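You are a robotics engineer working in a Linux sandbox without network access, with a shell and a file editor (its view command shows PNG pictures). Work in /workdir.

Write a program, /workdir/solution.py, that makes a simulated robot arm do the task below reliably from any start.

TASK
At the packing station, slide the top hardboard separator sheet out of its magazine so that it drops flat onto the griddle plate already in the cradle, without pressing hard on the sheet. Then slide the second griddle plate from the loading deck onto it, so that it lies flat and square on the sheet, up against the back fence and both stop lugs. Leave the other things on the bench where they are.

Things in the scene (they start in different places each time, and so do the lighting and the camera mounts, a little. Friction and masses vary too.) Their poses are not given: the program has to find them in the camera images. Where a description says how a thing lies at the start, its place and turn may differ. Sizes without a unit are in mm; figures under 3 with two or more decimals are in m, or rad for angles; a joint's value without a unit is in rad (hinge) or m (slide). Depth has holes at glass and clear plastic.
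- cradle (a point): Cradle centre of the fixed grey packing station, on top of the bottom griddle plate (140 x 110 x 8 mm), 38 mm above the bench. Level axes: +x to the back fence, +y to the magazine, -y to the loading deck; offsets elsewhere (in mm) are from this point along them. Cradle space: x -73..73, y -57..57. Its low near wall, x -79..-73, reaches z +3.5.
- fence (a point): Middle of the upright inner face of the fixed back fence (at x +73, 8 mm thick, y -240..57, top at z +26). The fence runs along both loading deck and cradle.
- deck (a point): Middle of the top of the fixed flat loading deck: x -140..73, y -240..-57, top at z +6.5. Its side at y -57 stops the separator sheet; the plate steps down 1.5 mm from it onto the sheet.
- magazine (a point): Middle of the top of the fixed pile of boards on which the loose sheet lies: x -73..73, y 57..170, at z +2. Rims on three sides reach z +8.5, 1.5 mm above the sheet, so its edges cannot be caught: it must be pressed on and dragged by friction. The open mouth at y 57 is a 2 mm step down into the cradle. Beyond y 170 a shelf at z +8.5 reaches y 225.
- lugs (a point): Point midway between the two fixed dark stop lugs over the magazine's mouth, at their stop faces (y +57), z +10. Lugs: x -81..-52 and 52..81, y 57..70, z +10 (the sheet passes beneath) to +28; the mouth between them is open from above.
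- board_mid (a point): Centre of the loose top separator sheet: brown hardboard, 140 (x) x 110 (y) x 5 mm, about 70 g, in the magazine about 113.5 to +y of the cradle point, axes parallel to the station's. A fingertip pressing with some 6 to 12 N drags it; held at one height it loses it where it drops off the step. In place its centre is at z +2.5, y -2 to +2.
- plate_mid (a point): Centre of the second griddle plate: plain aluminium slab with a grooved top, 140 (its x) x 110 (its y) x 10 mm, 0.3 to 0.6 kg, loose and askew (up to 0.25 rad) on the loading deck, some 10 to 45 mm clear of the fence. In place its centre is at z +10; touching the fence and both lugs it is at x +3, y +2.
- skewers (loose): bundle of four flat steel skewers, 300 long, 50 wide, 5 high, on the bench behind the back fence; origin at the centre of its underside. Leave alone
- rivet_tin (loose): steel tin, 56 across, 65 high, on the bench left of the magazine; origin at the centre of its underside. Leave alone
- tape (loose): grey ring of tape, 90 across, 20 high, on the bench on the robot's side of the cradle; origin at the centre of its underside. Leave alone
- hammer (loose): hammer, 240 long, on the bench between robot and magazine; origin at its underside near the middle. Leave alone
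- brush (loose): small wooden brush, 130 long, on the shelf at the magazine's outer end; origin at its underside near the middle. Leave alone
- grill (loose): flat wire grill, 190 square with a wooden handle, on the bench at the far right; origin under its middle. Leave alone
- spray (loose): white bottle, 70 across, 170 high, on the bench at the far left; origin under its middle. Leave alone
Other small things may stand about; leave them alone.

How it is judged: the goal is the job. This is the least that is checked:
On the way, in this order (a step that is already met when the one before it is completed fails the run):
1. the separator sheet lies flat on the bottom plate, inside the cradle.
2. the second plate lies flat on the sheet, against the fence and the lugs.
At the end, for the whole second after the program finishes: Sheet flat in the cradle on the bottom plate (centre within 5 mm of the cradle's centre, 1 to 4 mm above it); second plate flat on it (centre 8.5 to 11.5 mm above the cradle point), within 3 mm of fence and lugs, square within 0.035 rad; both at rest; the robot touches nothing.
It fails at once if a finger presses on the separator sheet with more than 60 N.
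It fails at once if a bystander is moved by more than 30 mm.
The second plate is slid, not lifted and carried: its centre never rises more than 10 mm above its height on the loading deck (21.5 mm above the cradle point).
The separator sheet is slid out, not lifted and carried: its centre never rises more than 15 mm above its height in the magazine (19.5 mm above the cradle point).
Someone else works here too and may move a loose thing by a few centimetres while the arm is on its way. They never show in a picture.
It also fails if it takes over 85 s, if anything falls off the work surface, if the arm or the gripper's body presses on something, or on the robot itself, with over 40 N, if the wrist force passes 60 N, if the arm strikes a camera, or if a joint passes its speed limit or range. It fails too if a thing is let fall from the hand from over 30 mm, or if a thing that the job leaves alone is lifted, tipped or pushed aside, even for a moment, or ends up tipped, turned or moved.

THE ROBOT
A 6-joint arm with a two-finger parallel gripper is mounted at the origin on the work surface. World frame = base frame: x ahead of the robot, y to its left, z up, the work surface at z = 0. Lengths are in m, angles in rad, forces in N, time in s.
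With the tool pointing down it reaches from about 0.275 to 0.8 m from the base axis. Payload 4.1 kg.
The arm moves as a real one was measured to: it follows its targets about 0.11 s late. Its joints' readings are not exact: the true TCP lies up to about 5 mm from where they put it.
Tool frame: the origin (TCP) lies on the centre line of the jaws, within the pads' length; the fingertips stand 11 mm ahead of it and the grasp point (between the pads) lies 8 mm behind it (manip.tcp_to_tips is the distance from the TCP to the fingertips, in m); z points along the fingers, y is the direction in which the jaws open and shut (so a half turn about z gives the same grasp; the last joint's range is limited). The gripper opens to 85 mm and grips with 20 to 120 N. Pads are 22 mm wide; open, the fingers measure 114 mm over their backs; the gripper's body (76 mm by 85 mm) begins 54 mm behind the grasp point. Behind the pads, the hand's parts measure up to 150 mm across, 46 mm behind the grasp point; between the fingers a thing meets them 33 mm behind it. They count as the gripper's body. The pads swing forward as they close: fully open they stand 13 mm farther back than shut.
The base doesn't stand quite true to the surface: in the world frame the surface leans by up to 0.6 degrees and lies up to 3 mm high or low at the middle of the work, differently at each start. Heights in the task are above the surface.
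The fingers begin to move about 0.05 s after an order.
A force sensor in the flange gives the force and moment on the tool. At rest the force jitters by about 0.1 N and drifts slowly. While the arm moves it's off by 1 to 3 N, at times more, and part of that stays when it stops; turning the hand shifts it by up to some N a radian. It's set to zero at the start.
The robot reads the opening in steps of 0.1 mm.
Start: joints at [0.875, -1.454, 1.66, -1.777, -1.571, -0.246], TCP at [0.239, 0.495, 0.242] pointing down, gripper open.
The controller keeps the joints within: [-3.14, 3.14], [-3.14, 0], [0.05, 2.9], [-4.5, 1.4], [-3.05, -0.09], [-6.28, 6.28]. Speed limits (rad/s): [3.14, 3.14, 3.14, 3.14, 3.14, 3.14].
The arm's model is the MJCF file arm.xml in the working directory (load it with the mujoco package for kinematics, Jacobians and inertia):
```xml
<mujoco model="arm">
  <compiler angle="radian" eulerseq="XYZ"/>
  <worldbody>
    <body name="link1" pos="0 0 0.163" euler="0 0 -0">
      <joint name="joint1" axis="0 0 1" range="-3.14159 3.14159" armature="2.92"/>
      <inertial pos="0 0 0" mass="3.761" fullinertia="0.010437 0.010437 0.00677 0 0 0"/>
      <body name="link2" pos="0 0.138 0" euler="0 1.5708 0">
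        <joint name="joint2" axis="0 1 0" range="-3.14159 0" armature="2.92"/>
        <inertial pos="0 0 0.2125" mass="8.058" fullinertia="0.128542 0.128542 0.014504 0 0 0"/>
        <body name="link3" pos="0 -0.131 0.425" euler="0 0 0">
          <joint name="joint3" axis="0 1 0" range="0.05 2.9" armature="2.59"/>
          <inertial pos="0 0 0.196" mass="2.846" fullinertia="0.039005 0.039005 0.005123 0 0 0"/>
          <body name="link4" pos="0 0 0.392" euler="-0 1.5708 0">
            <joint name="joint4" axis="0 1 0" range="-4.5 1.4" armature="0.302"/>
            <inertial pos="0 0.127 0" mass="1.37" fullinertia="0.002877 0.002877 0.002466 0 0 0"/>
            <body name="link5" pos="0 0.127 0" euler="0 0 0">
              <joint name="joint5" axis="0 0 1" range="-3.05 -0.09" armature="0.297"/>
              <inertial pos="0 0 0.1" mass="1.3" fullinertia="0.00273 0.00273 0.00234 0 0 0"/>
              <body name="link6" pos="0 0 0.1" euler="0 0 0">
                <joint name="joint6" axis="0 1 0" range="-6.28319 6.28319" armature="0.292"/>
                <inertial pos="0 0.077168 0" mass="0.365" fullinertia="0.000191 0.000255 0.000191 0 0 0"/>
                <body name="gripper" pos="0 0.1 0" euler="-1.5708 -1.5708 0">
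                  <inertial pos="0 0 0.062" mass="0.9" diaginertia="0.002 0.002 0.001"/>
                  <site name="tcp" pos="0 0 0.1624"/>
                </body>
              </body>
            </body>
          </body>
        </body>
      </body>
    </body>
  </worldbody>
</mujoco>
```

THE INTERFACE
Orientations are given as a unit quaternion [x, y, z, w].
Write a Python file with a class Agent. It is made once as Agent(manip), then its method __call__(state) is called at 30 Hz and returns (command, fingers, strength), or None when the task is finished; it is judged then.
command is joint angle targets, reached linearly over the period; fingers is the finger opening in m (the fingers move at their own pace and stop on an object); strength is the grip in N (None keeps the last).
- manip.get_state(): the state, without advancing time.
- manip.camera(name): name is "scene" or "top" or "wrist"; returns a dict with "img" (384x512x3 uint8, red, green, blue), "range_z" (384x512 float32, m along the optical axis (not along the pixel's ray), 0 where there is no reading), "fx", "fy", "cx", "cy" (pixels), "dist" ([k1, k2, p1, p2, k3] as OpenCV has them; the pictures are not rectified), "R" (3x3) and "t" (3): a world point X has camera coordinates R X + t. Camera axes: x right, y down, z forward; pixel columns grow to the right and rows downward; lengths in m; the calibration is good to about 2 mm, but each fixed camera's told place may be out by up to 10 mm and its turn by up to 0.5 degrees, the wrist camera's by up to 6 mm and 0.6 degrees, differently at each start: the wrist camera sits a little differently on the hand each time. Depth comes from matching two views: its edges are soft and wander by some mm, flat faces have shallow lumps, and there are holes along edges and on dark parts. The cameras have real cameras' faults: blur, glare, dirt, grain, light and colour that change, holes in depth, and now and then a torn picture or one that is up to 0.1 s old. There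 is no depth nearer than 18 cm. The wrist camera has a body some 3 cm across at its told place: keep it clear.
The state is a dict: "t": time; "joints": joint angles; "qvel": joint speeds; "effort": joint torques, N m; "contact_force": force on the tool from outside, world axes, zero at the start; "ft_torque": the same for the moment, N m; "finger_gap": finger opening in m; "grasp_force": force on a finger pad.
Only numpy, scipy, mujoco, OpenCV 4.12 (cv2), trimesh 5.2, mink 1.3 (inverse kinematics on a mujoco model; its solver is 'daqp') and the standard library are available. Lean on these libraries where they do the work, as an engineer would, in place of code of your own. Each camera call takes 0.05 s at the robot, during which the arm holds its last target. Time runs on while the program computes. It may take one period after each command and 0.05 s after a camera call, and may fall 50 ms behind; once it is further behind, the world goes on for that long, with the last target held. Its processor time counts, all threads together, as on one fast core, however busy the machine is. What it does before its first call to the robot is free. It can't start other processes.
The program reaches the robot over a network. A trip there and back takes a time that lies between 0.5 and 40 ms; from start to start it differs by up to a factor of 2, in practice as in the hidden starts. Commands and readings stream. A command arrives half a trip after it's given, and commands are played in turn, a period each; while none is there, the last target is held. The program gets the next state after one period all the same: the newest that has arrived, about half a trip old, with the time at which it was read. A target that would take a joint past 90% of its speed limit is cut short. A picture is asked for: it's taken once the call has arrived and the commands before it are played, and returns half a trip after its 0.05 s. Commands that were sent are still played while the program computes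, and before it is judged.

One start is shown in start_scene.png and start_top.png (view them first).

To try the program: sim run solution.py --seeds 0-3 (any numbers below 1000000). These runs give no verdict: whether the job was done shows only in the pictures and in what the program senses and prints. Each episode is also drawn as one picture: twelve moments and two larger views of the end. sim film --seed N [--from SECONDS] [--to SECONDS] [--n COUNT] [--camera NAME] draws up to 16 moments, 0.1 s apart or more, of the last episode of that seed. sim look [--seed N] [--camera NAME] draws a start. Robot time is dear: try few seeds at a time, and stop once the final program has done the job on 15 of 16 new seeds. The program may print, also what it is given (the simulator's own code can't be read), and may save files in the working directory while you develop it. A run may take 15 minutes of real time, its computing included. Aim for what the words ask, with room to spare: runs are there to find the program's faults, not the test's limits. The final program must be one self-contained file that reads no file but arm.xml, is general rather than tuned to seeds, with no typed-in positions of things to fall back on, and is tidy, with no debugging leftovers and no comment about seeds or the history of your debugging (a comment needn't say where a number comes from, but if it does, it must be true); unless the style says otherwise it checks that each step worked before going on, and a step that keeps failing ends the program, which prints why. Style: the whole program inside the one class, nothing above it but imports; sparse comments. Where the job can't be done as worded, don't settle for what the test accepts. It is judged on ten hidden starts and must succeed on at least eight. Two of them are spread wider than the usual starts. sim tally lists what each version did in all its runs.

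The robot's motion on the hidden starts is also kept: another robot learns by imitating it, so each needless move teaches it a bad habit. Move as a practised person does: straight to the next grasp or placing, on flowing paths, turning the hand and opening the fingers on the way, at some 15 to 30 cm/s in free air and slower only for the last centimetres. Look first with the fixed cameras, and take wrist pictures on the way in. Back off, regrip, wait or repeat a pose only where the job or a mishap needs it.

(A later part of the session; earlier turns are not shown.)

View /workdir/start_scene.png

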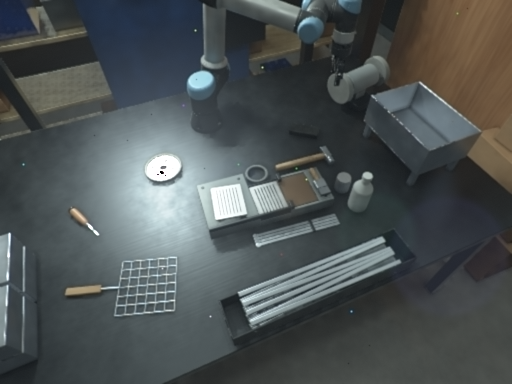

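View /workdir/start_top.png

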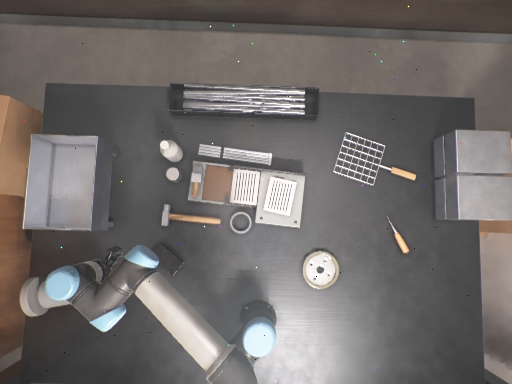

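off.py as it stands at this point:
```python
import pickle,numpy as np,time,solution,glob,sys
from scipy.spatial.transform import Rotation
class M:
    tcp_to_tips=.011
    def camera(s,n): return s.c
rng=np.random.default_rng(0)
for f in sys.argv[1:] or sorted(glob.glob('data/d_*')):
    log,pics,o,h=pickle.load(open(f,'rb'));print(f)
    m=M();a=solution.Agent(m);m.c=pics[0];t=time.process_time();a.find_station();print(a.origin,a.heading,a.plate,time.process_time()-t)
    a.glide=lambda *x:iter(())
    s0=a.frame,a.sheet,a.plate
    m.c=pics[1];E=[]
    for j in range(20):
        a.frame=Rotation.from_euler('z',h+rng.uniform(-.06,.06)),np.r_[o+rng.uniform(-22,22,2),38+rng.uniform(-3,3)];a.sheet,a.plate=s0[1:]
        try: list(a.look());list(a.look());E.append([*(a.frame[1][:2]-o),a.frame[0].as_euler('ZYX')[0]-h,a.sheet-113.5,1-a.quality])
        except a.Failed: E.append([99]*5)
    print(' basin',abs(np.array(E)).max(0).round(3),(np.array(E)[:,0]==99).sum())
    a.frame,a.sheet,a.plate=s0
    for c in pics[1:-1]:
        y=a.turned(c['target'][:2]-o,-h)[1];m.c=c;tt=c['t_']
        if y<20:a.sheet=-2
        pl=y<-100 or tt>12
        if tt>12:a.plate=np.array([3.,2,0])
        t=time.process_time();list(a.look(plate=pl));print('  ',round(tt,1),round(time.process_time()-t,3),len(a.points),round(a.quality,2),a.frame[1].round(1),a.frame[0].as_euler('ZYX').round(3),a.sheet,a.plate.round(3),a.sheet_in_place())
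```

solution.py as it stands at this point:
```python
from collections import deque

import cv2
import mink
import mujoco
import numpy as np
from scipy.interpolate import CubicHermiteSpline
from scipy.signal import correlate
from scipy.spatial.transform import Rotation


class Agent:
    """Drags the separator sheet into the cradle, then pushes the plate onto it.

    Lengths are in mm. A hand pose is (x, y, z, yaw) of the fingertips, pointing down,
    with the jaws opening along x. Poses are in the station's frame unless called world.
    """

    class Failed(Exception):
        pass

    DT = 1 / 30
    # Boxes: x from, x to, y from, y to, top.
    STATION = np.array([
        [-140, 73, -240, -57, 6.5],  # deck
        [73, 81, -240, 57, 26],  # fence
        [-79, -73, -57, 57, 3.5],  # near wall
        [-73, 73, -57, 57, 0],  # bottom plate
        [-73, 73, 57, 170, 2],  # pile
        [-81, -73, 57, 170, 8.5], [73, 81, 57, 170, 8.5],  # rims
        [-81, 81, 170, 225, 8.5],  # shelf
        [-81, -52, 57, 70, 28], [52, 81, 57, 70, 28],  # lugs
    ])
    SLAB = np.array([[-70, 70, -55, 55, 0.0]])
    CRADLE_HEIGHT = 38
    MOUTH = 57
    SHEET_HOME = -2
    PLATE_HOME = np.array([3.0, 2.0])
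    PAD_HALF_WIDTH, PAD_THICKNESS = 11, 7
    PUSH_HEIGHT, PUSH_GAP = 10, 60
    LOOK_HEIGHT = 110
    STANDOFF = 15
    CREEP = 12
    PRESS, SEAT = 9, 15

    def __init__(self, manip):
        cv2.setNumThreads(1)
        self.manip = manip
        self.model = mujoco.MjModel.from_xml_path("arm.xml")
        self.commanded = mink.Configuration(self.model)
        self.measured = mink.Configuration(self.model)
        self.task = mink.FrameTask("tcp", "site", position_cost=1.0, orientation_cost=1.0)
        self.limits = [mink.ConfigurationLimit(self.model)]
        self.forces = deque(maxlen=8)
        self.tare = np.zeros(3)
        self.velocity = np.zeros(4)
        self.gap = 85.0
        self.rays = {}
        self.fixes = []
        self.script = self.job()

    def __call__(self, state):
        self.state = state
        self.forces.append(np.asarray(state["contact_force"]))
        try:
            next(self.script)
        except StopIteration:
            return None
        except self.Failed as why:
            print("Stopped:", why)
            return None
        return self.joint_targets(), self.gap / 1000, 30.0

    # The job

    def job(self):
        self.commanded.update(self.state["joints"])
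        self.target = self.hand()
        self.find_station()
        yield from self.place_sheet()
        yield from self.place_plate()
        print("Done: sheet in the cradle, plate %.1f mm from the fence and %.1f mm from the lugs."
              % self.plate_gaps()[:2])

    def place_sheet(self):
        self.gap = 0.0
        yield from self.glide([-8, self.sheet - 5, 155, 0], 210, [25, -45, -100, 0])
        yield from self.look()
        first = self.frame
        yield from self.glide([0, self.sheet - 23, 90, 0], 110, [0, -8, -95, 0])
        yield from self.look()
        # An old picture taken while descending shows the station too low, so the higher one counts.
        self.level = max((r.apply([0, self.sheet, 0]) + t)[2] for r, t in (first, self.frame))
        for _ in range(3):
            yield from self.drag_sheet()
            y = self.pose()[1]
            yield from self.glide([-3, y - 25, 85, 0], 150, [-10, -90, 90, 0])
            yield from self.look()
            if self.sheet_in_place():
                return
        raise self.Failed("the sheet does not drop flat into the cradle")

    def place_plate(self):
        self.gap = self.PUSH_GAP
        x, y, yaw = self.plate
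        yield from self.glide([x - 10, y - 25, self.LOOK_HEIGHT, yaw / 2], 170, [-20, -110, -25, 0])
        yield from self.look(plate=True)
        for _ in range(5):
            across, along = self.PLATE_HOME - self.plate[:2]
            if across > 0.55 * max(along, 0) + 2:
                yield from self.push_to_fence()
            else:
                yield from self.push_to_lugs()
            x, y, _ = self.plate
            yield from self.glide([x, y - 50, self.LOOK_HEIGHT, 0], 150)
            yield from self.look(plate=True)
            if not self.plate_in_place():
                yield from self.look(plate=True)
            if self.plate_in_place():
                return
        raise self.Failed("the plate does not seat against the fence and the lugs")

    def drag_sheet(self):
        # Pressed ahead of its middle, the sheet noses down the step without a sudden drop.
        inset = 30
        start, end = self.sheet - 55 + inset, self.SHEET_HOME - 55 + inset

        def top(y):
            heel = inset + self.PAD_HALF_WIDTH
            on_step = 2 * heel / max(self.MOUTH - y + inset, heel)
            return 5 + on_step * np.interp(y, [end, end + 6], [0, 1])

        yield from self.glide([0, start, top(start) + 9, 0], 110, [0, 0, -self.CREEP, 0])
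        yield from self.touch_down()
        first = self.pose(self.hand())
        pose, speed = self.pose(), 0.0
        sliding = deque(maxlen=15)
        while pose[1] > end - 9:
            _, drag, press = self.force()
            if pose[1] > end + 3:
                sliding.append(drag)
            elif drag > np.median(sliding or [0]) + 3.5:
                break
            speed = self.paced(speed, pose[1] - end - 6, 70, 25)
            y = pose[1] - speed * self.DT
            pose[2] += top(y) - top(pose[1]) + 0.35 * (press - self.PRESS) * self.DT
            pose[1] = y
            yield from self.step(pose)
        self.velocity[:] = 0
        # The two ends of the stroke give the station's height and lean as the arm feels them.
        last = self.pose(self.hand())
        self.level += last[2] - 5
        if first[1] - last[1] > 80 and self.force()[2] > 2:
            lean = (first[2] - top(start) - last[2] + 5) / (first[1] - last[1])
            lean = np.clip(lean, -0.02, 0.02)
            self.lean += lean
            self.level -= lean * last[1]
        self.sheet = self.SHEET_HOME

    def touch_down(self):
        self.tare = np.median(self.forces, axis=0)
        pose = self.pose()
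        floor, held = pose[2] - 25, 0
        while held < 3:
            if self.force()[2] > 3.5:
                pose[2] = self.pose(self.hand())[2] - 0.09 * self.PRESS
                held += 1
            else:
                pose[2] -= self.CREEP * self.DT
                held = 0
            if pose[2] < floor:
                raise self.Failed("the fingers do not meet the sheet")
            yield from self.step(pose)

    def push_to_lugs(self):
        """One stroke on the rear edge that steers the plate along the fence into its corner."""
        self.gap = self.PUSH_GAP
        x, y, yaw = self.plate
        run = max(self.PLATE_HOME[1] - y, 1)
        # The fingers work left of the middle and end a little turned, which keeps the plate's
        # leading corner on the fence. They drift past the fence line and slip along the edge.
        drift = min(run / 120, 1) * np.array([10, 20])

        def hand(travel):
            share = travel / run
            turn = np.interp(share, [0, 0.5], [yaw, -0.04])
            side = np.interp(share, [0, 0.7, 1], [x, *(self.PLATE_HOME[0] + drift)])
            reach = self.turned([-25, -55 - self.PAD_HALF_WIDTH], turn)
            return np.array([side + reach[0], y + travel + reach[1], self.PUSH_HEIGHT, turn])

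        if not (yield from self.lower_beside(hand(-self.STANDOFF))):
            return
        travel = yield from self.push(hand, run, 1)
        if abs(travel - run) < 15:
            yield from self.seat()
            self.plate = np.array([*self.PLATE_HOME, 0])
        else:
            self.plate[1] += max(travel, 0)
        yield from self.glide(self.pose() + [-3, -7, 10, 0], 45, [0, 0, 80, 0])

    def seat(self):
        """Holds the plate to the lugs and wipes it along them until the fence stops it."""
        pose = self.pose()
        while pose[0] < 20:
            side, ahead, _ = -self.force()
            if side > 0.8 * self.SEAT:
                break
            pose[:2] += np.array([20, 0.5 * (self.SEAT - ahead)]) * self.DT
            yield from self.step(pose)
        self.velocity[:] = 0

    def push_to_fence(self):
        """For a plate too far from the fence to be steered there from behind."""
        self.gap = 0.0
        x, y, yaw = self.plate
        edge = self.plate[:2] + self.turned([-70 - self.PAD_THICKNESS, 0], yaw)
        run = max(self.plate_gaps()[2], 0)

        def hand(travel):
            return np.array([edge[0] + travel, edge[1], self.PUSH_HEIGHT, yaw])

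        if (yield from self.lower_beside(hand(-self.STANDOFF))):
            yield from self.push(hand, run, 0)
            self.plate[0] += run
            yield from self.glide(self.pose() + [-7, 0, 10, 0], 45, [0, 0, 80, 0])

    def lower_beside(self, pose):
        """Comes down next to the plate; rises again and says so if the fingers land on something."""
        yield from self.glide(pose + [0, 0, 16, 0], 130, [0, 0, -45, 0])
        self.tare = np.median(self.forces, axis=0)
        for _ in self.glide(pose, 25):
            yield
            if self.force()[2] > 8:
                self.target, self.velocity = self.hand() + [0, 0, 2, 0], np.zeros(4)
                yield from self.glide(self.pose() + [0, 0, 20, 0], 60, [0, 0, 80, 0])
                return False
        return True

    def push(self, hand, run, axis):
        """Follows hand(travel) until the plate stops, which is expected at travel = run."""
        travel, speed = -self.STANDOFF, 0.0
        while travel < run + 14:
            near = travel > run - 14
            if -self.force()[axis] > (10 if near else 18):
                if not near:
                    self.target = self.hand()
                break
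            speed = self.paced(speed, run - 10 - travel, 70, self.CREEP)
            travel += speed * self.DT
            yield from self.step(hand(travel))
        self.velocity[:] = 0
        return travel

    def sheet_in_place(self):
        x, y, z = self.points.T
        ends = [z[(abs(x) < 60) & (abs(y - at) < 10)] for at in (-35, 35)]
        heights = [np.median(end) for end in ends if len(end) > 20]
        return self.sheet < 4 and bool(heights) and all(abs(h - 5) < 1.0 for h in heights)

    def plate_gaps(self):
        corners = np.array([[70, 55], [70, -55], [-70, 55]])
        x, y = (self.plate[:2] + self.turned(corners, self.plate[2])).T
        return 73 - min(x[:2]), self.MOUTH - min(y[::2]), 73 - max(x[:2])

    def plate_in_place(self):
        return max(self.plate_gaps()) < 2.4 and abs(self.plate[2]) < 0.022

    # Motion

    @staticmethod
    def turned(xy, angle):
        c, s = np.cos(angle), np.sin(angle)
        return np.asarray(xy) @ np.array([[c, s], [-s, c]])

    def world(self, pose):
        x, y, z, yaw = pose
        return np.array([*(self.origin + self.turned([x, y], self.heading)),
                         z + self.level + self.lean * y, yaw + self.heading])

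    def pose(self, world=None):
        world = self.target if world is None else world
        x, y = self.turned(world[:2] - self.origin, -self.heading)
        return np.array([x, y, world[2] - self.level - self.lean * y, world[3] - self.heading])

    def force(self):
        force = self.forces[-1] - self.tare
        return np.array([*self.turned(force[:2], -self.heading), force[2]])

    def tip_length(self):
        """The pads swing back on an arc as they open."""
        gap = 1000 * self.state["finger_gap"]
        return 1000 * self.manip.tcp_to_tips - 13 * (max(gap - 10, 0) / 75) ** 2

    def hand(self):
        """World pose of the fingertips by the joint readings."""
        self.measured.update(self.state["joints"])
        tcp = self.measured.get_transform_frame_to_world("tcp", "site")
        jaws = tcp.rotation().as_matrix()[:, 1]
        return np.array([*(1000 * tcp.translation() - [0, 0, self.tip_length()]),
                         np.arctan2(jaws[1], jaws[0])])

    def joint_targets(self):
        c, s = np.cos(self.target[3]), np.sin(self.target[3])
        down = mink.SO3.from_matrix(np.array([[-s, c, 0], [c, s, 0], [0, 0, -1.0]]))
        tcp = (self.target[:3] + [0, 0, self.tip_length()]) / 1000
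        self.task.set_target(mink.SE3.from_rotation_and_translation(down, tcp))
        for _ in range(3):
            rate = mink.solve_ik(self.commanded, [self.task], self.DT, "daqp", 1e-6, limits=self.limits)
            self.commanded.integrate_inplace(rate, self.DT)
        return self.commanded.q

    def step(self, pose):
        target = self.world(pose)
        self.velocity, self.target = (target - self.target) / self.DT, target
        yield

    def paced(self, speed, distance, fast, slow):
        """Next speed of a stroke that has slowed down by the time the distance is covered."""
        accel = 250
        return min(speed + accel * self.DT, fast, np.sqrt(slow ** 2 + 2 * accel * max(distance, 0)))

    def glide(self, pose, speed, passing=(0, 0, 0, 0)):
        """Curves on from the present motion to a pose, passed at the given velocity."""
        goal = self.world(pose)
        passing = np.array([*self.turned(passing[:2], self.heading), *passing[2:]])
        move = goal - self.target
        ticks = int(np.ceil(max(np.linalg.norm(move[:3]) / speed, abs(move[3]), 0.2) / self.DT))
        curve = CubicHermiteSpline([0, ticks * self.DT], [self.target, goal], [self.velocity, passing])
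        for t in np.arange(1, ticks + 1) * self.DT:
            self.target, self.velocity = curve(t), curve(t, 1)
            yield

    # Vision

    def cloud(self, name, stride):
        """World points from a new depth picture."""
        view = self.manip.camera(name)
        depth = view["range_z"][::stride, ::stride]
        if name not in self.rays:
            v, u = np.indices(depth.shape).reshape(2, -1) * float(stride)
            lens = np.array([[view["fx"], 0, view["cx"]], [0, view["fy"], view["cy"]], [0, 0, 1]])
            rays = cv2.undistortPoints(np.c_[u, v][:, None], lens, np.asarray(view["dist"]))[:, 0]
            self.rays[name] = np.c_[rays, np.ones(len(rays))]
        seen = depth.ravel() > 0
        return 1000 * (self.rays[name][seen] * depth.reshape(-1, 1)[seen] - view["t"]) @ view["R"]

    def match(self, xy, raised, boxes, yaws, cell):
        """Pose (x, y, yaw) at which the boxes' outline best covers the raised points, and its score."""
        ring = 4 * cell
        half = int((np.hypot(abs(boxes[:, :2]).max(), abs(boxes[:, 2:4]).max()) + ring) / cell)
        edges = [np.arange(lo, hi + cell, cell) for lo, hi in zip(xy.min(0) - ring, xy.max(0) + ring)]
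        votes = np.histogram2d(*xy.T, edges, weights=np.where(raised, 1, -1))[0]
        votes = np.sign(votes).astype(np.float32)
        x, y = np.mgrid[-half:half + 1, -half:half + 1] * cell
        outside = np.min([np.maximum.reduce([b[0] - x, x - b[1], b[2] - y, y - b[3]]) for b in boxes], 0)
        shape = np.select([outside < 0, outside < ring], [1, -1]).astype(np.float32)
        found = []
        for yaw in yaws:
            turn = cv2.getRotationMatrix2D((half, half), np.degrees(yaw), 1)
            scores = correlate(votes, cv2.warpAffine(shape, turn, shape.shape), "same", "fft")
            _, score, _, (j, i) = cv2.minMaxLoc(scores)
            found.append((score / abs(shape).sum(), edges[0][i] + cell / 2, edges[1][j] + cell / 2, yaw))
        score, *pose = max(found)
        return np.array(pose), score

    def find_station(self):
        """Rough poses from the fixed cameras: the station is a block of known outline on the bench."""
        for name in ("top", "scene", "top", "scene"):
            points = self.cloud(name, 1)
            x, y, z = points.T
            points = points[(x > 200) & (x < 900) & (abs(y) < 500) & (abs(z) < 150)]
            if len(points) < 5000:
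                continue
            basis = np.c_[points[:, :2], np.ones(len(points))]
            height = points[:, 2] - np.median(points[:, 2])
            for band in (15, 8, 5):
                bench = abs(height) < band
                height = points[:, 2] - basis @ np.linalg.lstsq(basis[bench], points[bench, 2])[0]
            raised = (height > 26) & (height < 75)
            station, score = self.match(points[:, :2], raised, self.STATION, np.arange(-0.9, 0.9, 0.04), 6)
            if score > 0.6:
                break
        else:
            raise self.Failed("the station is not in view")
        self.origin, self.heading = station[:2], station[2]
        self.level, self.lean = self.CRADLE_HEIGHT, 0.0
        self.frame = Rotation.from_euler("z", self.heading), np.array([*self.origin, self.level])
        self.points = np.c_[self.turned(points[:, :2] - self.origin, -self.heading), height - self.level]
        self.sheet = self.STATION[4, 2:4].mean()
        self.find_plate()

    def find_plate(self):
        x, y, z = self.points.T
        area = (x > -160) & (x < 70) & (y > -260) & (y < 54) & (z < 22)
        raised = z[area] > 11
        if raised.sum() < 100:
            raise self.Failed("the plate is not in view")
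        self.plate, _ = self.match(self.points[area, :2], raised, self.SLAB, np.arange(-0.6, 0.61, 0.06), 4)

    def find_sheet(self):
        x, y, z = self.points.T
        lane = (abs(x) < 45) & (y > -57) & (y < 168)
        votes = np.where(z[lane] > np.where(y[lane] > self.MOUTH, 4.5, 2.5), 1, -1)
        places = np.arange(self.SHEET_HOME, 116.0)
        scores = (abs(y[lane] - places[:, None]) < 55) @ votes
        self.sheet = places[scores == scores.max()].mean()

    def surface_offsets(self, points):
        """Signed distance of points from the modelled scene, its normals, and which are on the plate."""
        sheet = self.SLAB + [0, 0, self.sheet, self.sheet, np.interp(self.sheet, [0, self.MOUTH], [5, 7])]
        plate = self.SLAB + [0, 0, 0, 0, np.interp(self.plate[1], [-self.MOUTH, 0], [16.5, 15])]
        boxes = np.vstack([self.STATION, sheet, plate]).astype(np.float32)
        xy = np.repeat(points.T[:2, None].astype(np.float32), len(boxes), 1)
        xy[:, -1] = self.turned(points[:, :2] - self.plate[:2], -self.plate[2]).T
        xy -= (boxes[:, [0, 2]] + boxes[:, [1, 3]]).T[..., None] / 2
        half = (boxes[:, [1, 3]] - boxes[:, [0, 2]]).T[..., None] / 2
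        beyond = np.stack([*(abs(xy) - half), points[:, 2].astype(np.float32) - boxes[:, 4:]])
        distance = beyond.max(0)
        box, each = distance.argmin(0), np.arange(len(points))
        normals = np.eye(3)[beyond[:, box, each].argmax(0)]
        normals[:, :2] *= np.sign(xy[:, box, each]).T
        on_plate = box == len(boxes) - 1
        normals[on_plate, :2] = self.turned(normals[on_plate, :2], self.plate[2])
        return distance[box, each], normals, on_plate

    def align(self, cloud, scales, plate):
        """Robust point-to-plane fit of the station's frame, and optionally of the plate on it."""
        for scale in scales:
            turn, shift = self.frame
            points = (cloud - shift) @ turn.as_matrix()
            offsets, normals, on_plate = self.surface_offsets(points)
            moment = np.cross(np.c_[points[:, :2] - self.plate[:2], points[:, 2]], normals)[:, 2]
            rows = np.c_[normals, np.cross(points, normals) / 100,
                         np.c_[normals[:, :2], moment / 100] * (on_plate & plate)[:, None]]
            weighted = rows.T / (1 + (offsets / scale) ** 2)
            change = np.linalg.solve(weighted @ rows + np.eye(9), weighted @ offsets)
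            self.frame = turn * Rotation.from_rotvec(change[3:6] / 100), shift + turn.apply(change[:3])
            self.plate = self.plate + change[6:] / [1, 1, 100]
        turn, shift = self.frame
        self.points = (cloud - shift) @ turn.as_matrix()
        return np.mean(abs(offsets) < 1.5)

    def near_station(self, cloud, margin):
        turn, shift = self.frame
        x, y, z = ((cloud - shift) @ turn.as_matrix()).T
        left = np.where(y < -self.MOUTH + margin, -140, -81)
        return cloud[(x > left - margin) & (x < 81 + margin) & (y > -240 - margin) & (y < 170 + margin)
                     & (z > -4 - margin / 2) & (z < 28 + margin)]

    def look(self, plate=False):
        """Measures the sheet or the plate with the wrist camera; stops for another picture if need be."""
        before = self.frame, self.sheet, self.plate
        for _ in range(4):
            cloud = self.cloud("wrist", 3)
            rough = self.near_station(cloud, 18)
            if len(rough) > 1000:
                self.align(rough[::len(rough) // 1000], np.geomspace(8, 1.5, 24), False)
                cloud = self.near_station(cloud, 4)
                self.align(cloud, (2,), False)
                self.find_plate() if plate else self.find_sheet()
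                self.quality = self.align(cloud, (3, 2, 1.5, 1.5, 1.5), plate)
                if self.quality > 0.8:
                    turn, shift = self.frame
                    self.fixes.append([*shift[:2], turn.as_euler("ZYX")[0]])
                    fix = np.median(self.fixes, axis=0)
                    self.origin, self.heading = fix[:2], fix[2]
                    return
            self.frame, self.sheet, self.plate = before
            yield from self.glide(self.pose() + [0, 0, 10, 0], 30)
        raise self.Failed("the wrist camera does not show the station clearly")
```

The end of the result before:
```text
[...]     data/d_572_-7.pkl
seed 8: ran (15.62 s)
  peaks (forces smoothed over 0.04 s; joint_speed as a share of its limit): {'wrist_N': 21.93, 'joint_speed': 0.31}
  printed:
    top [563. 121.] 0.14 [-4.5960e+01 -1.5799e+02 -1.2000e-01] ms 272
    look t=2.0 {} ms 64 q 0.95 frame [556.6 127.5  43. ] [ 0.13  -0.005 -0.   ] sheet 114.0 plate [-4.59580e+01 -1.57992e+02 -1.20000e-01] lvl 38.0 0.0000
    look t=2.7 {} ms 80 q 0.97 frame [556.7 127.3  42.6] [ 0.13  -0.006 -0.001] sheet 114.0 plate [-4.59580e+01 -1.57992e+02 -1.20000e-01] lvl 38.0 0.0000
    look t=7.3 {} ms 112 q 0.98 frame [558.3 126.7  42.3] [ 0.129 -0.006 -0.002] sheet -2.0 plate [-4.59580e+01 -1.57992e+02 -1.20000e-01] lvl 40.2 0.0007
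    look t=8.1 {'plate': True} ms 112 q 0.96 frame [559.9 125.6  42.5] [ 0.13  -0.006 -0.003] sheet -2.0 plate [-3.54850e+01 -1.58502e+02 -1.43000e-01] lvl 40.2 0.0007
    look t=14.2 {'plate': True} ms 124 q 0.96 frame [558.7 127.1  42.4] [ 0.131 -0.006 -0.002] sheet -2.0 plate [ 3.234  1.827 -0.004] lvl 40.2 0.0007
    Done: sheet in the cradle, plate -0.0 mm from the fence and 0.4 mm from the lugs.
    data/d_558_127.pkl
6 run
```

```bash
cd /workdir; python - <<'E'
import pickle,cv2,numpy as np,viz
rows=[]
for f in('616_-24','537_10','473_83','572_-7'):
    log,pics,o,h=pickle.load(open(f'data/d_{f}.pkl','rb'))
    r=[]
    for p in(pics[0],pics[4],pics[5]):
        r.append(viz.hm(p,[o[0]/1e3,o[1]/1e3,h],.046)[230:])
    for p in(pics[4],pics[5]): r.append(cv2.resize(p['img'][...,::-1],(440,330)))
    rows.append(np.hstack(r))
cv2.imwrite('z.png',np.vstack(rows))
E
```

View /workdir/z.png

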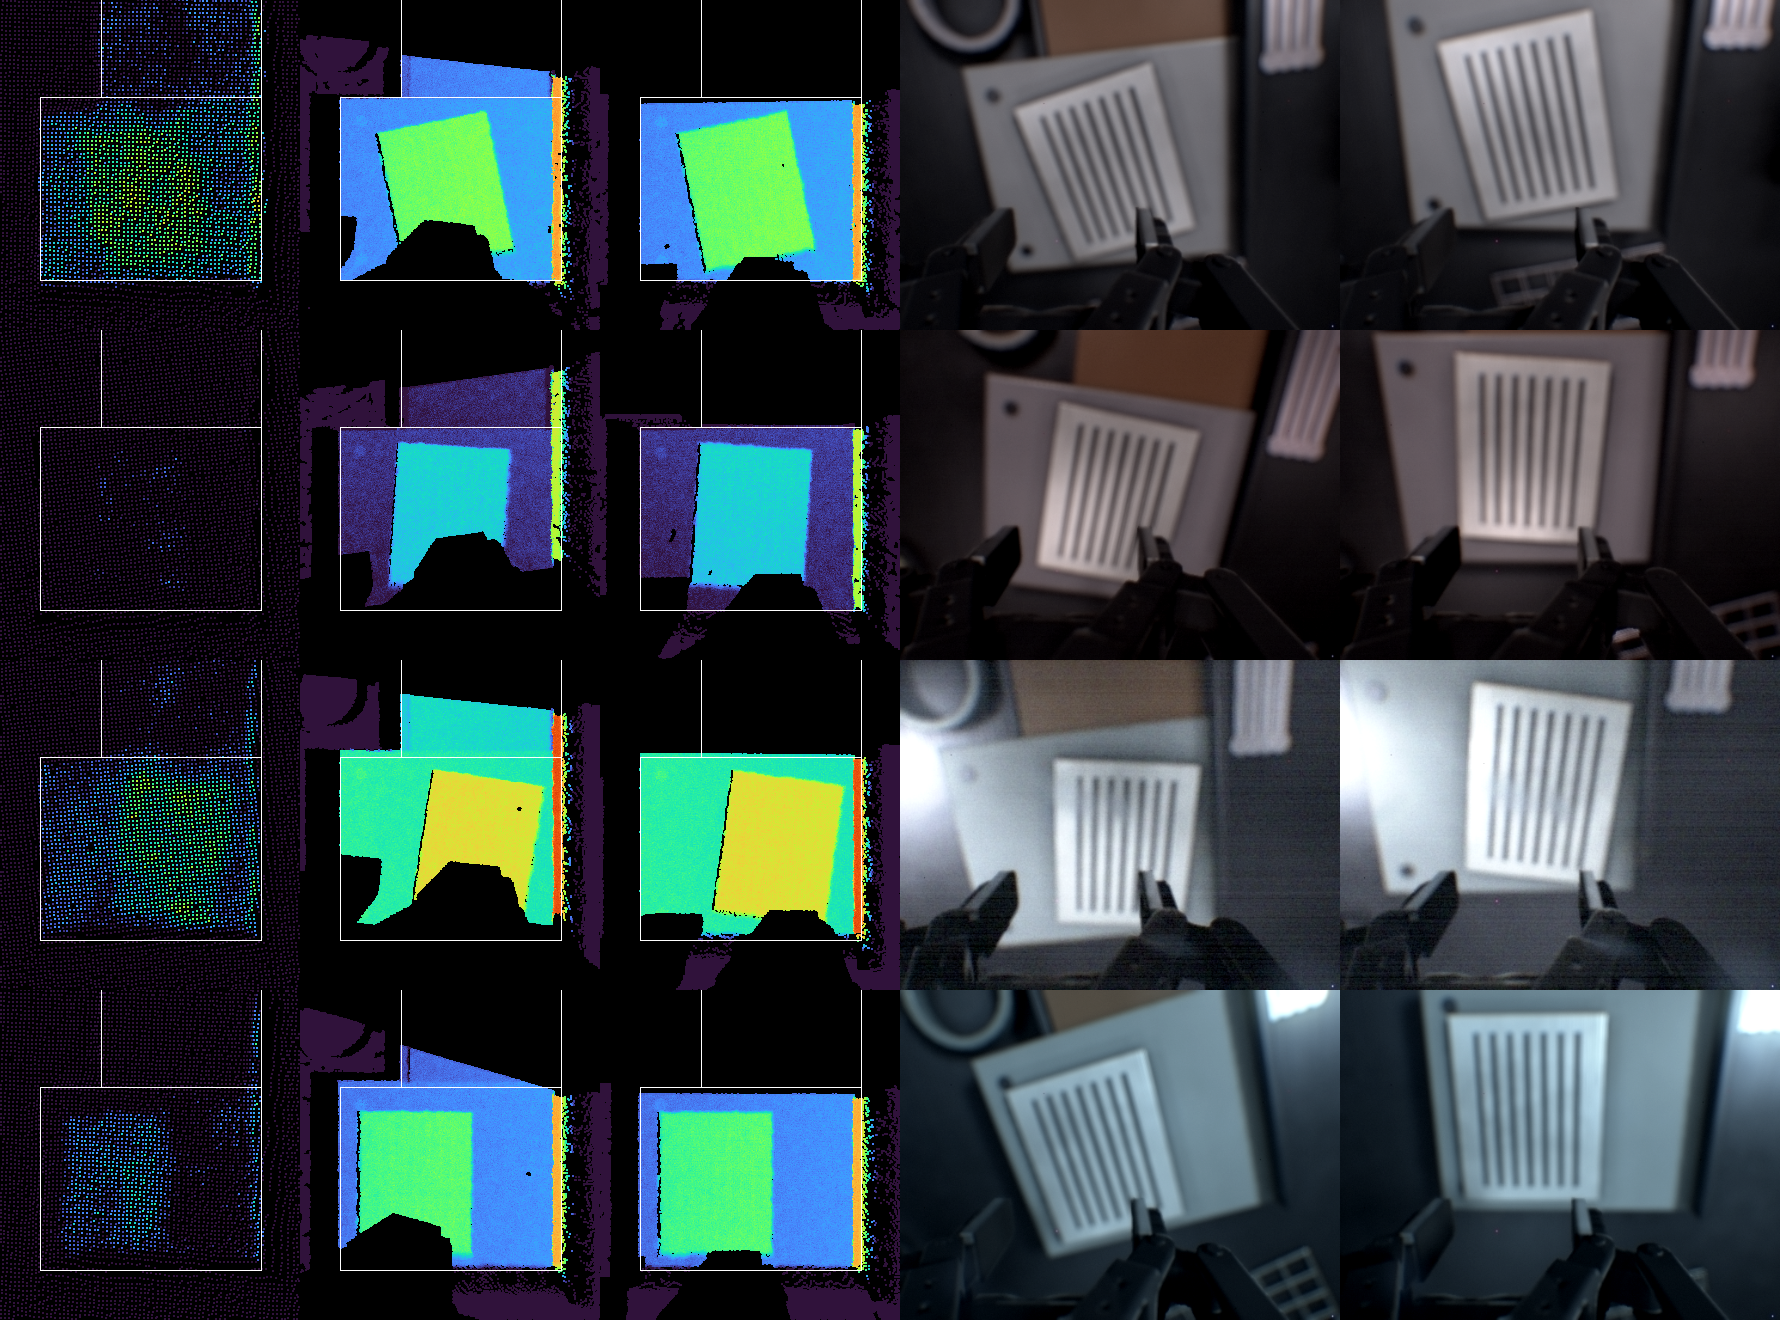

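```bash
cd /workdir; rm pics/look_*; for s in $(seq 100 129); do sim look --seed $s --camera top; done | sed 's/picture: //' > l.txt; python -c "
import cv2
I=[cv2.resize(cv2.imread(f.strip())[105:255,150:380],None,fx=1.5,fy=1.5,interpolation=cv2.INTER_CUBIC) for f in open('l.txt')]
cv2.imwrite('z.png',cv2.vconcat([cv2.hconcat(I[i*5:i*5+5]) for i in range(6)]))"
```

View /workdir/z.png

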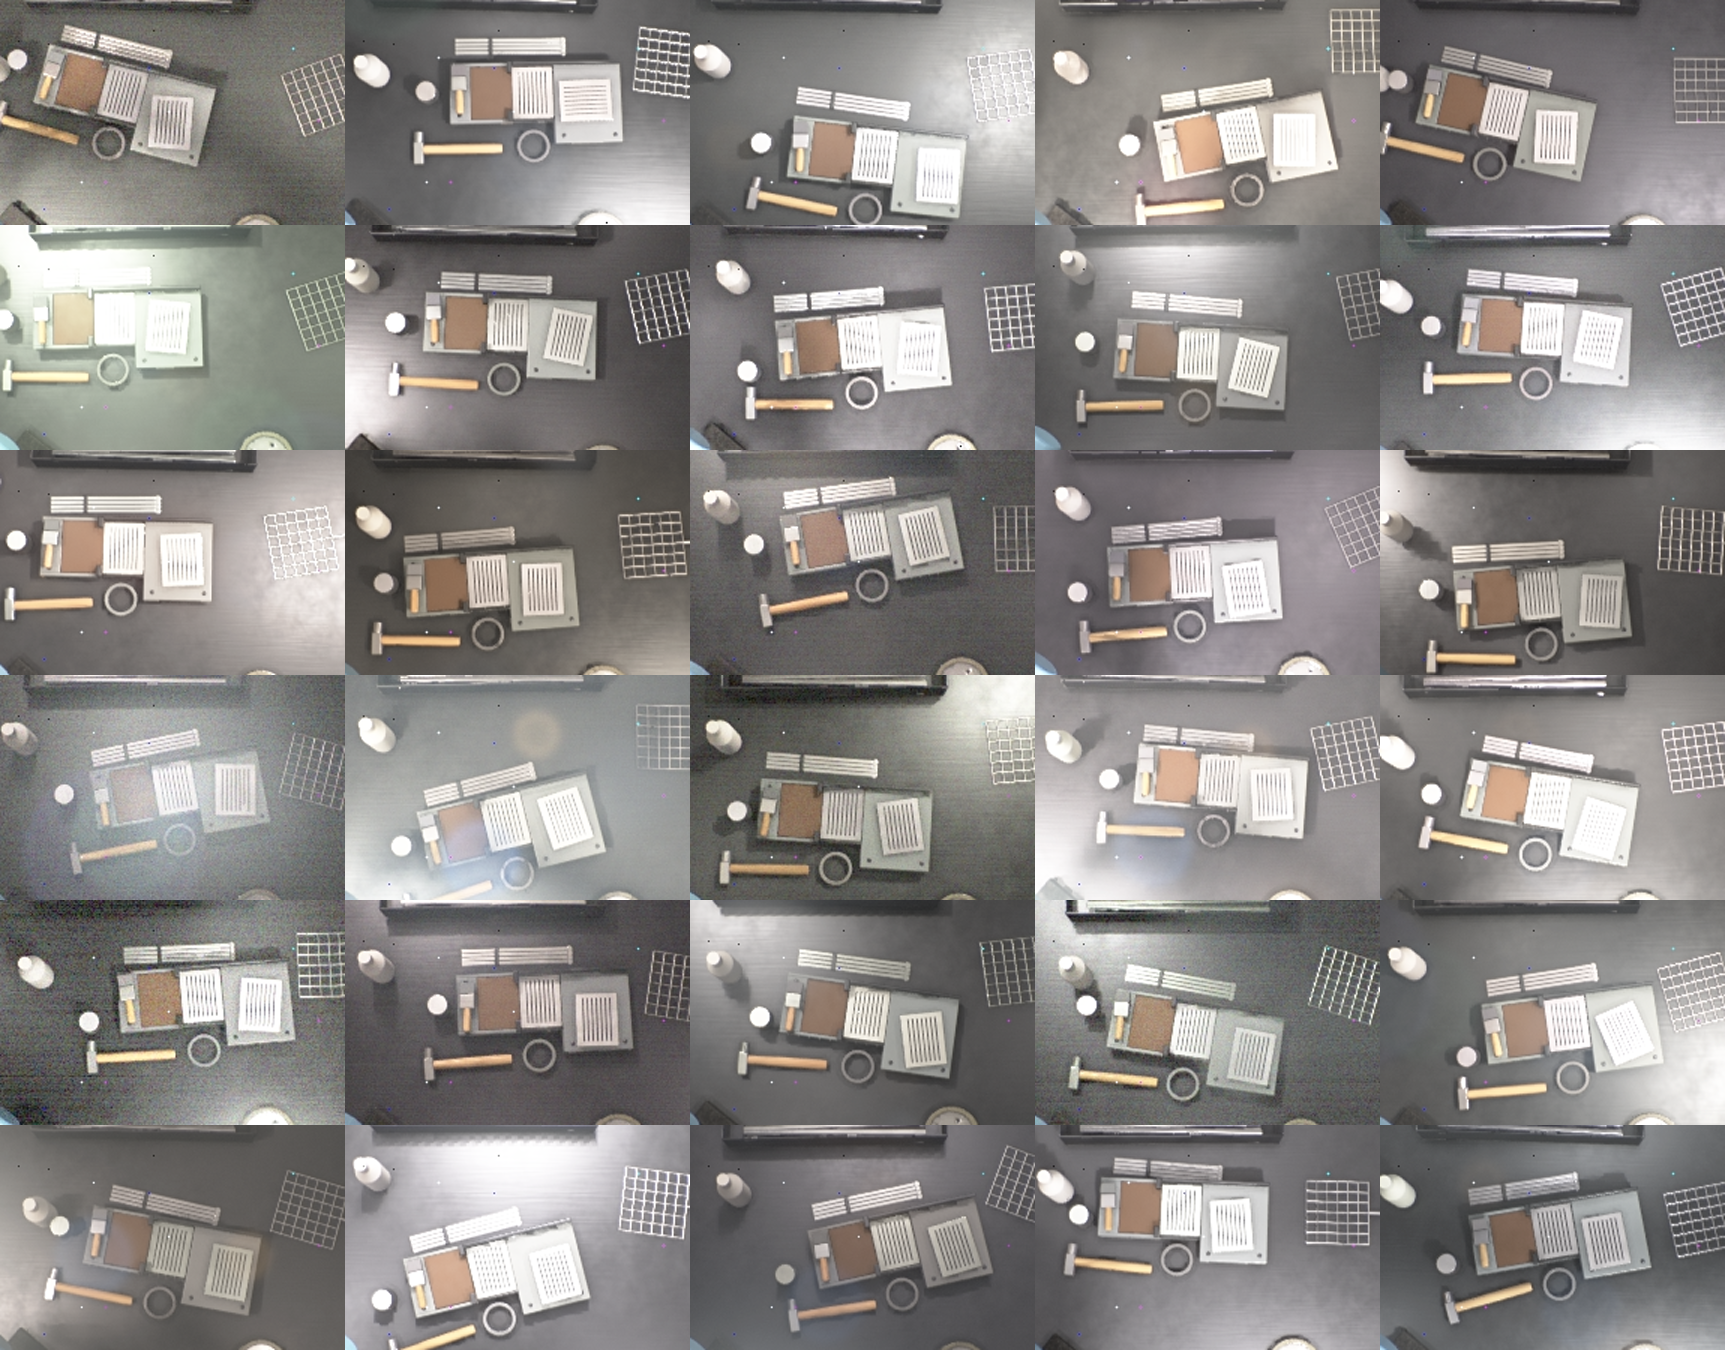

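```bash
cd /workdir; python - <<'E'
s=open('solution.py').read()
def rep(a,b):
    global s
    assert s.count(a)==1,a
    s=s.replace(a,b)
a=s.index("    def place_plate");b=s.index("    def drag_sheet")
s=s[:a]+'''    def place_plate(self):
        askew = abs(self.plate[2]) > self.MAX_SKEW
        self.gap = self.OPEN if askew else self.PUSH_GAP
        yaw = 0.55 * self.plate[2]
        over = self.plate[:2] + self.turned([-10, -25], yaw)
        yield from self.glide([*over, self.LOOK_HEIGHT, yaw], 170, [-20, -100, -25, yaw * askew])
        yield from self.look(plate=True)
        for _ in range(6):
            across, along = self.PLATE_HOME - self.plate[:2]
            if abs(self.plate[2]) > self.MAX_SKEW:
                yield from self.twist()
            elif across > 0.55 * max(along, 0) + 2:
                yield from self.push_to_fence()
            else:
                yield from self.push_to_lugs()
            x, y, _ = self.plate
            self.gap, self.roll_goal = self.PUSH_GAP, 0.0
            if y < -self.MOUTH:
                yield from self.glide([x - 10, y - 28, self.LOOK_HEIGHT - 10, 0], 140, [-20, -60, 0, 0])
                yield from self.look(plate=True)
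                continue
            yield from self.glide([x, y - 50, self.LOOK_HEIGHT, 0], 150)
            for _ in range(2):
                yield from self.look(plate=True)
                if self.plate_in_place():
                    return
        raise self.Failed("the plate does not seat against the fence and the lugs")

'''+s[b:]
rep('''        yield from self.touch_down()
        first''','''        yield from self.touch_down(self.PRESS, 25)
        if not self.touching():
            raise self.Failed("the fingers do not meet the sheet")
        first''')
a=s.index("    def touch_down");b=s.index("    def push_to_lugs")
s=s[:a]+'''    def touch_down(self, force, reach):
        self.tare = np.median(self.forces, axis=0)
        pose = self.pose()
        floor, held = pose[2] - reach, 0
        while held < 3 and pose[2] > floor:
            if self.touching():
                pose[2] = self.pose(self.hand())[2] - force / self.STIFFNESS
                held += 1
            else:
                pose[2] -= self.CREEP * self.DT
                held = 0
            yield from self.step(pose)

    def touching(self):
        return self.force()[2] > 3.5

    def twist(self):
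        """Turns the plate square on the deck. It is too wide to grip, so the open hand leans:
        one fingertip pins the top while the other, lower, swings the long edge round it."""
        start = self.plate.copy()
        goal = np.array([-32, min(start[1], -130), 0])
        way = -np.sign(start[2])
        pin, landing, bearing = [-35, -33 * way], -0.54 * way, -0.39 * way
        self.gap, self.roll_goal = self.OPEN, 0.065
        height = self.PLATE_TOP - self.roll_goal * self.OPEN / 2

        def hand(plate, slant, z):
            yaw = plate[2] + slant
            xy = plate[:2] + self.turned(pin, plate[2]) + self.turned([self.OPEN / 2, 0], yaw)
            return np.array([*xy, z, yaw])

        yield from self.glide(hand(start, landing, height + 10), 110, [0, 0, -self.CREEP, 0])
        yield from self.touch_down(self.PIN, 14)
        z = self.pose()[2]
        if self.touching() and self.pose(self.hand())[2] < height + 3.5:
            ticks = int((0.8 + abs(start[2])) / self.DT)
            for share in np.arange(1, ticks + 1) / ticks:
                if np.linalg.norm(self.force()[:2]) > 25:
                    break
                # The plate is drawn clear of the fence before its corner swings out.
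                shift, turn = (np.sin(np.pi / 2 * min(u, 1)) ** 2 for u in (2.2 * share, share))
                self.plate = start + (goal - start) * [shift, shift, turn]
                z += self.GIVE * (self.force()[2] - self.PIN) * self.DT
                yield from self.step(hand(self.plate, landing + shift * (bearing - landing), z))
        self.velocity[:] = 0
        yield from self.glide(self.pose() + [0, 0, 14, 0], 50, [0, 0, 90, 0])

'''+s[b:]
rep("0.35 * (press - self.PRESS)","self.GIVE * (press - self.PRESS)")
rep('''    PRESS, SEAT = 9, 15
''','''    MAX_SKEW = 0.38
    PRESS, PIN, SEAT = 9, 14, 15  # N
    STIFFNESS = 11  # N/mm
    GIVE = 0.35  # mm/s per N
''')
rep('''    PUSH_HEIGHT, PUSH_GAP = 10, 60
''','''    OPEN, PUSH_GAP = 85, 60
    PUSH_HEIGHT = 10
''')
rep('''    PLATE_HOME = np.array([3.0, 2.0])
''','''    PLATE_HOME = np.array([3.0, 2.0])
    PLATE_TOP = 16.5
''')
rep("[16.5, 15]","[self.PLATE_TOP, 15]")
rep('''        self.gap = 85.0
''','''        self.gap = self.OPEN
        self.roll = self.roll_goal = 0.0
''')
rep('''        jaws = tcp.rotation().as_matrix()[:, 1]
        return np.array([*(1000 * tcp.translation() - [0, 0, self.tip_length()]),
                         np.arctan2(jaws[1], jaws[0])])
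''','''        _, jaws, ahead = tcp.rotation().as_matrix().T
        return np.array([*(1000 * tcp.translation() + self.tip_length() * ahead),
                         np.arctan2(jaws[1], jaws[0])])
''')
rep('''        c, s = np.cos(self.target[3]), np.sin(self.target[3])
        down = mink.SO3.from_matrix(np.array([[-s, c, 0], [c, s, 0], [0, 0, -1.0]]))
        tcp = (self.target[:3] + [0, 0, self.tip_length()]) / 1000
        self.task.set_target(mink.SE3.from_rotation_and_translation(down, tcp))
''','''        self.roll += np.clip(self.roll_goal - self.roll, -0.12 * self.DT, 0.12 * self.DT)
        tool = mink.SO3.from_rpy_radians(np.pi + self.roll, 0, self.target[3] + np.pi / 2)
        tcp = (self.target[:3] - self.tip_length() * tool.as_matrix()[:, 2]) / 1000
        self.task.set_target(mink.SE3.from_rotation_and_translation(tool, tcp))
''')
rep('''        self.plate, _ = self.match(self.points[area, :2], raised, self.SLAB, np.arange(-0.6, 0.61, 0.06), 4)
''','''        yaws = np.linspace(-2.2, np.pi - 2.2, 42, endpoint=False)
        self.plate, _ = self.match(self.points[area, :2], raised, self.SLAB, yaws, 4)
''')
rep("abs(move[3]), 0.2)","abs(move[3]) / 1.2, 0.2)")
s=s.replace("self.tare = np.median(self.forces, axis=0)\n        pose = self.pose()\n        floor","self.tare = np.median(self.forces, axis=0)\n        pose = self.pose()\n        floor")
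open('solution.py','w').write(s)
E
python - <<'E'
import mink,numpy as np
print(mink.SO3.from_rpy_radians(np.pi+.065,0,np.pi/2).as_matrix().round(3))
E
sed -i 's/    m.c=pics\[1\];E=\[\]/    m.c=pics[1];E=[];print("true?")/; s/range(20)/range(1)/; s/pl=y<-100 or tt>12/pl=y<-100 or tt>9.5/; s/if tt>12:a.plate.*/if tt>9.5 and y>-100:a.plate=np.array([3.,2,0])/' off.py; python off.py data/d_616_-24.pkl data/d_537_10.pkl data/d_473_83.pkl data/d_572_-7.pkl | cut -c1-170 | awk '/^data/{n=0} n++<12'
```

```text
[[ 0.     0.998 -0.065]
 [ 1.    -0.     0.   ]
 [ 0.    -0.065 -0.998]]
data/d_616_-24.pkl
[617.00372146 -34.95964675] 0.06000000000000083 [ -41.94818421 -141.93429405   -1.45200175] 0.5177486929999999
true?
 basin [2.98  0.945 0.    0.5   0.045] 0
   2.9 0.035 3572 0.95 [613.7 -23.   43.2] [ 0.032 -0.01   0.001] 114.0 [ -41.948 -141.934   -1.452] False
   3.6 0.038 4996 0.97 [614.3 -23.   42.8] [ 0.031 -0.01   0.   ] 115.0 [ -41.948 -141.934   -1.452] False
   8.2 0.073 8148 0.97 [615.9 -24.   42.5] [ 0.034 -0.01  -0.002] -2.0 [ -41.948 -141.934   -1.452] True
   9.0 0.066 8977 0.97 [616.8 -25.6  42.2] [ 0.029 -0.009 -0.001] -2 [ -33.704 -147.918   -1.368] True
   11.1 0.068 9398 0.96 [616.8 -25.3  41.8] [ 0.031 -0.01  -0.003] -2 [ -33.204 -148.235   -1.36 ] False
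   11.1 0.066 9270 0.96 [616.9 -26.6  41.9] [ 0.032 -0.01  -0.002] -2 [ -34.008 -147.29    -1.375] False
   13.2 0.068 9437 0.96 [617.2 -28.3  41.9] [ 0.029 -0.009 -0.002] -2 [ -32.605 -146.632   -1.363] False
   13.2 0.068 9297 0.96 [616.9 -26.4  41.9] [ 0.03  -0.01  -0.002] -2 [ -33.531 -148.205   -1.371] False
data/d_537_10.pkl
[533.00564649   1.01272608] -0.09999999999999931 [ -33.97473741 -141.77084273   -1.67640122] 0.5163839220000002
true?
 basin [4.48  2.047 0.006 0.5   0.056] 0
   2.6 0.04 3180 0.95 [533.4  12.6  36.7] [-0.128 -0.003  0.011] 113.0 [ -33.975 -141.771   -1.676] False
   3.3 0.039 4519 0.97 [533.9  12.4  36.5] [-0.124 -0.004  0.011] 112.0 [ -33.975 -141.771   -1.676] False
   7.5 0.045 7500 0.97 [536.2  10.7  36.8] [-0.12  -0.004  0.009] -2.0 [ -33.975 -141.771   -1.676] True
   8.3 0.075 8385 0.96 [536.4   9.2  36.9] [-0.121 -0.004  0.008] -2 [ -29.228 -143.05    -1.651] True
   10.4 0.089 8855 0.96 [537.9   9.3  37. ] [-0.122 -0.004  0.008] -2 [ -28.877 -144.173   -1.616] False
   10.4 0.087 8680 0.96 [537.9   9.6  36.9] [-0.122 -0.004  0.008] -2 [ -29.016 -144.765   -1.627] False
   12.5 0.088 8797 0.96 [537.9   8.8  36.8] [-0.123 -0.004  0.008] -2 [ -27.52  -145.099   -1.615] False
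   12.5 0.088 8642 0.96 [538.    9.2  36.9] [-0.123 -0.004  0.008] -2 [ -28.453 -144.937   -1.627] False
data/d_473_83.pkl
[473.00317267  85.01412999] -0.059999999999999276 [  -9.95694554 -145.94100933   -1.67640122] 0.5088149909999995
true?
 basin [1.907e+00 8.960e+00 2.000e-03 5.000e-01 4.800e-02] 0
   2.1 0.042 3576 0.95 [471.8  92.5  48.6] [-0.071  0.007  0.   ] 113.0 [  -9.957 -145.941   -1.676] False
   2.8 0.04 5334 0.97 [472.4  92.8  48.2] [-0.07   0.007  0.001] 113.5 [  -9.957 -145.941   -1.676] False
   7.5 0.058 8561 0.96 [473.5  91.6  48. ] [-0.072  0.006 -0.001] -2.0 [  -9.957 -145.941   -1.676] True
   8.2 0.082 8807 0.97 [473.7  89.8  47.8] [-0.071  0.006 -0.002] -2 [  -2.072 -152.018   -1.715] True
   10.3 0.074 9603 0.97 [474.   87.4  47.6] [-0.071  0.007 -0.002] -2 [  -1.532 -150.43    -1.686] False
   10.3 0.074 9433 0.96 [474.4  88.7  47.6] [-0.073  0.006 -0.002] -2 [  -1.649 -150.928   -1.699] False
   12.5 0.071 9521 0.96 [474.1  89.5  47.4] [-0.07   0.006 -0.003] -2 [  -1.124 -152.74    -1.69 ] False
   12.5 0.072 9459 0.96 [473.7  87.8  47.5] [-0.068  0.007 -0.003] -2 [  -1.148 -151.386   -1.692] False
data/d_572_-7.pkl
[575.02774978  -4.99858821] 0.10000000000000087 [ -69.99530813 -149.91850874   -1.6016014 ] 0.5510880759999992
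true?
 basin [0.898 5.718 0.    0.5   0.044] 0
   2.7 0.041 3394 0.96 [571.8  -2.2  42.5] [ 0.069 -0.012  0.003] 113.0 [ -69.995 -149.919   -1.602] False
   3.4 0.038 5140 0.97 [571.3  -1.6  42.5] [ 0.066 -0.012  0.003] 114.0 [ -69.995 -149.919   -1.602] False
   7.7 0.047 8146 0.96 [571.7  -1.9  41.9] [ 0.073 -0.012  0.   ] -2.0 [ -69.995 -149.919   -1.602] True
   8.6 0.078 8904 0.96 [572.2  -3.1  41.1] [ 0.068 -0.009 -0.001] -2 [ -63.96  -155.591   -1.584] True
   10.7 0.076 9490 0.96 [572.6  -5.2  40.9] [ 0.068 -0.011 -0.001] -2 [ -63.329 -153.104   -1.577] False
   10.7 0.085 9295 0.97 [572.7  -6.8  40.9] [ 0.067 -0.011 -0.001] -2 [ -63.243 -152.896   -1.563] False
   12.9 0.074 9530 0.96 [572.8  -7.2  40.9] [ 0.068 -0.011 -0.001] -2 [ -63.093 -152.402   -1.548] False
   12.9 0.078 9318 0.96 [572.6  -4.2  40.9] [ 0.066 -0.011 -0.   ] -2 [ -63.028 -155.558   -1.55 ] False
```

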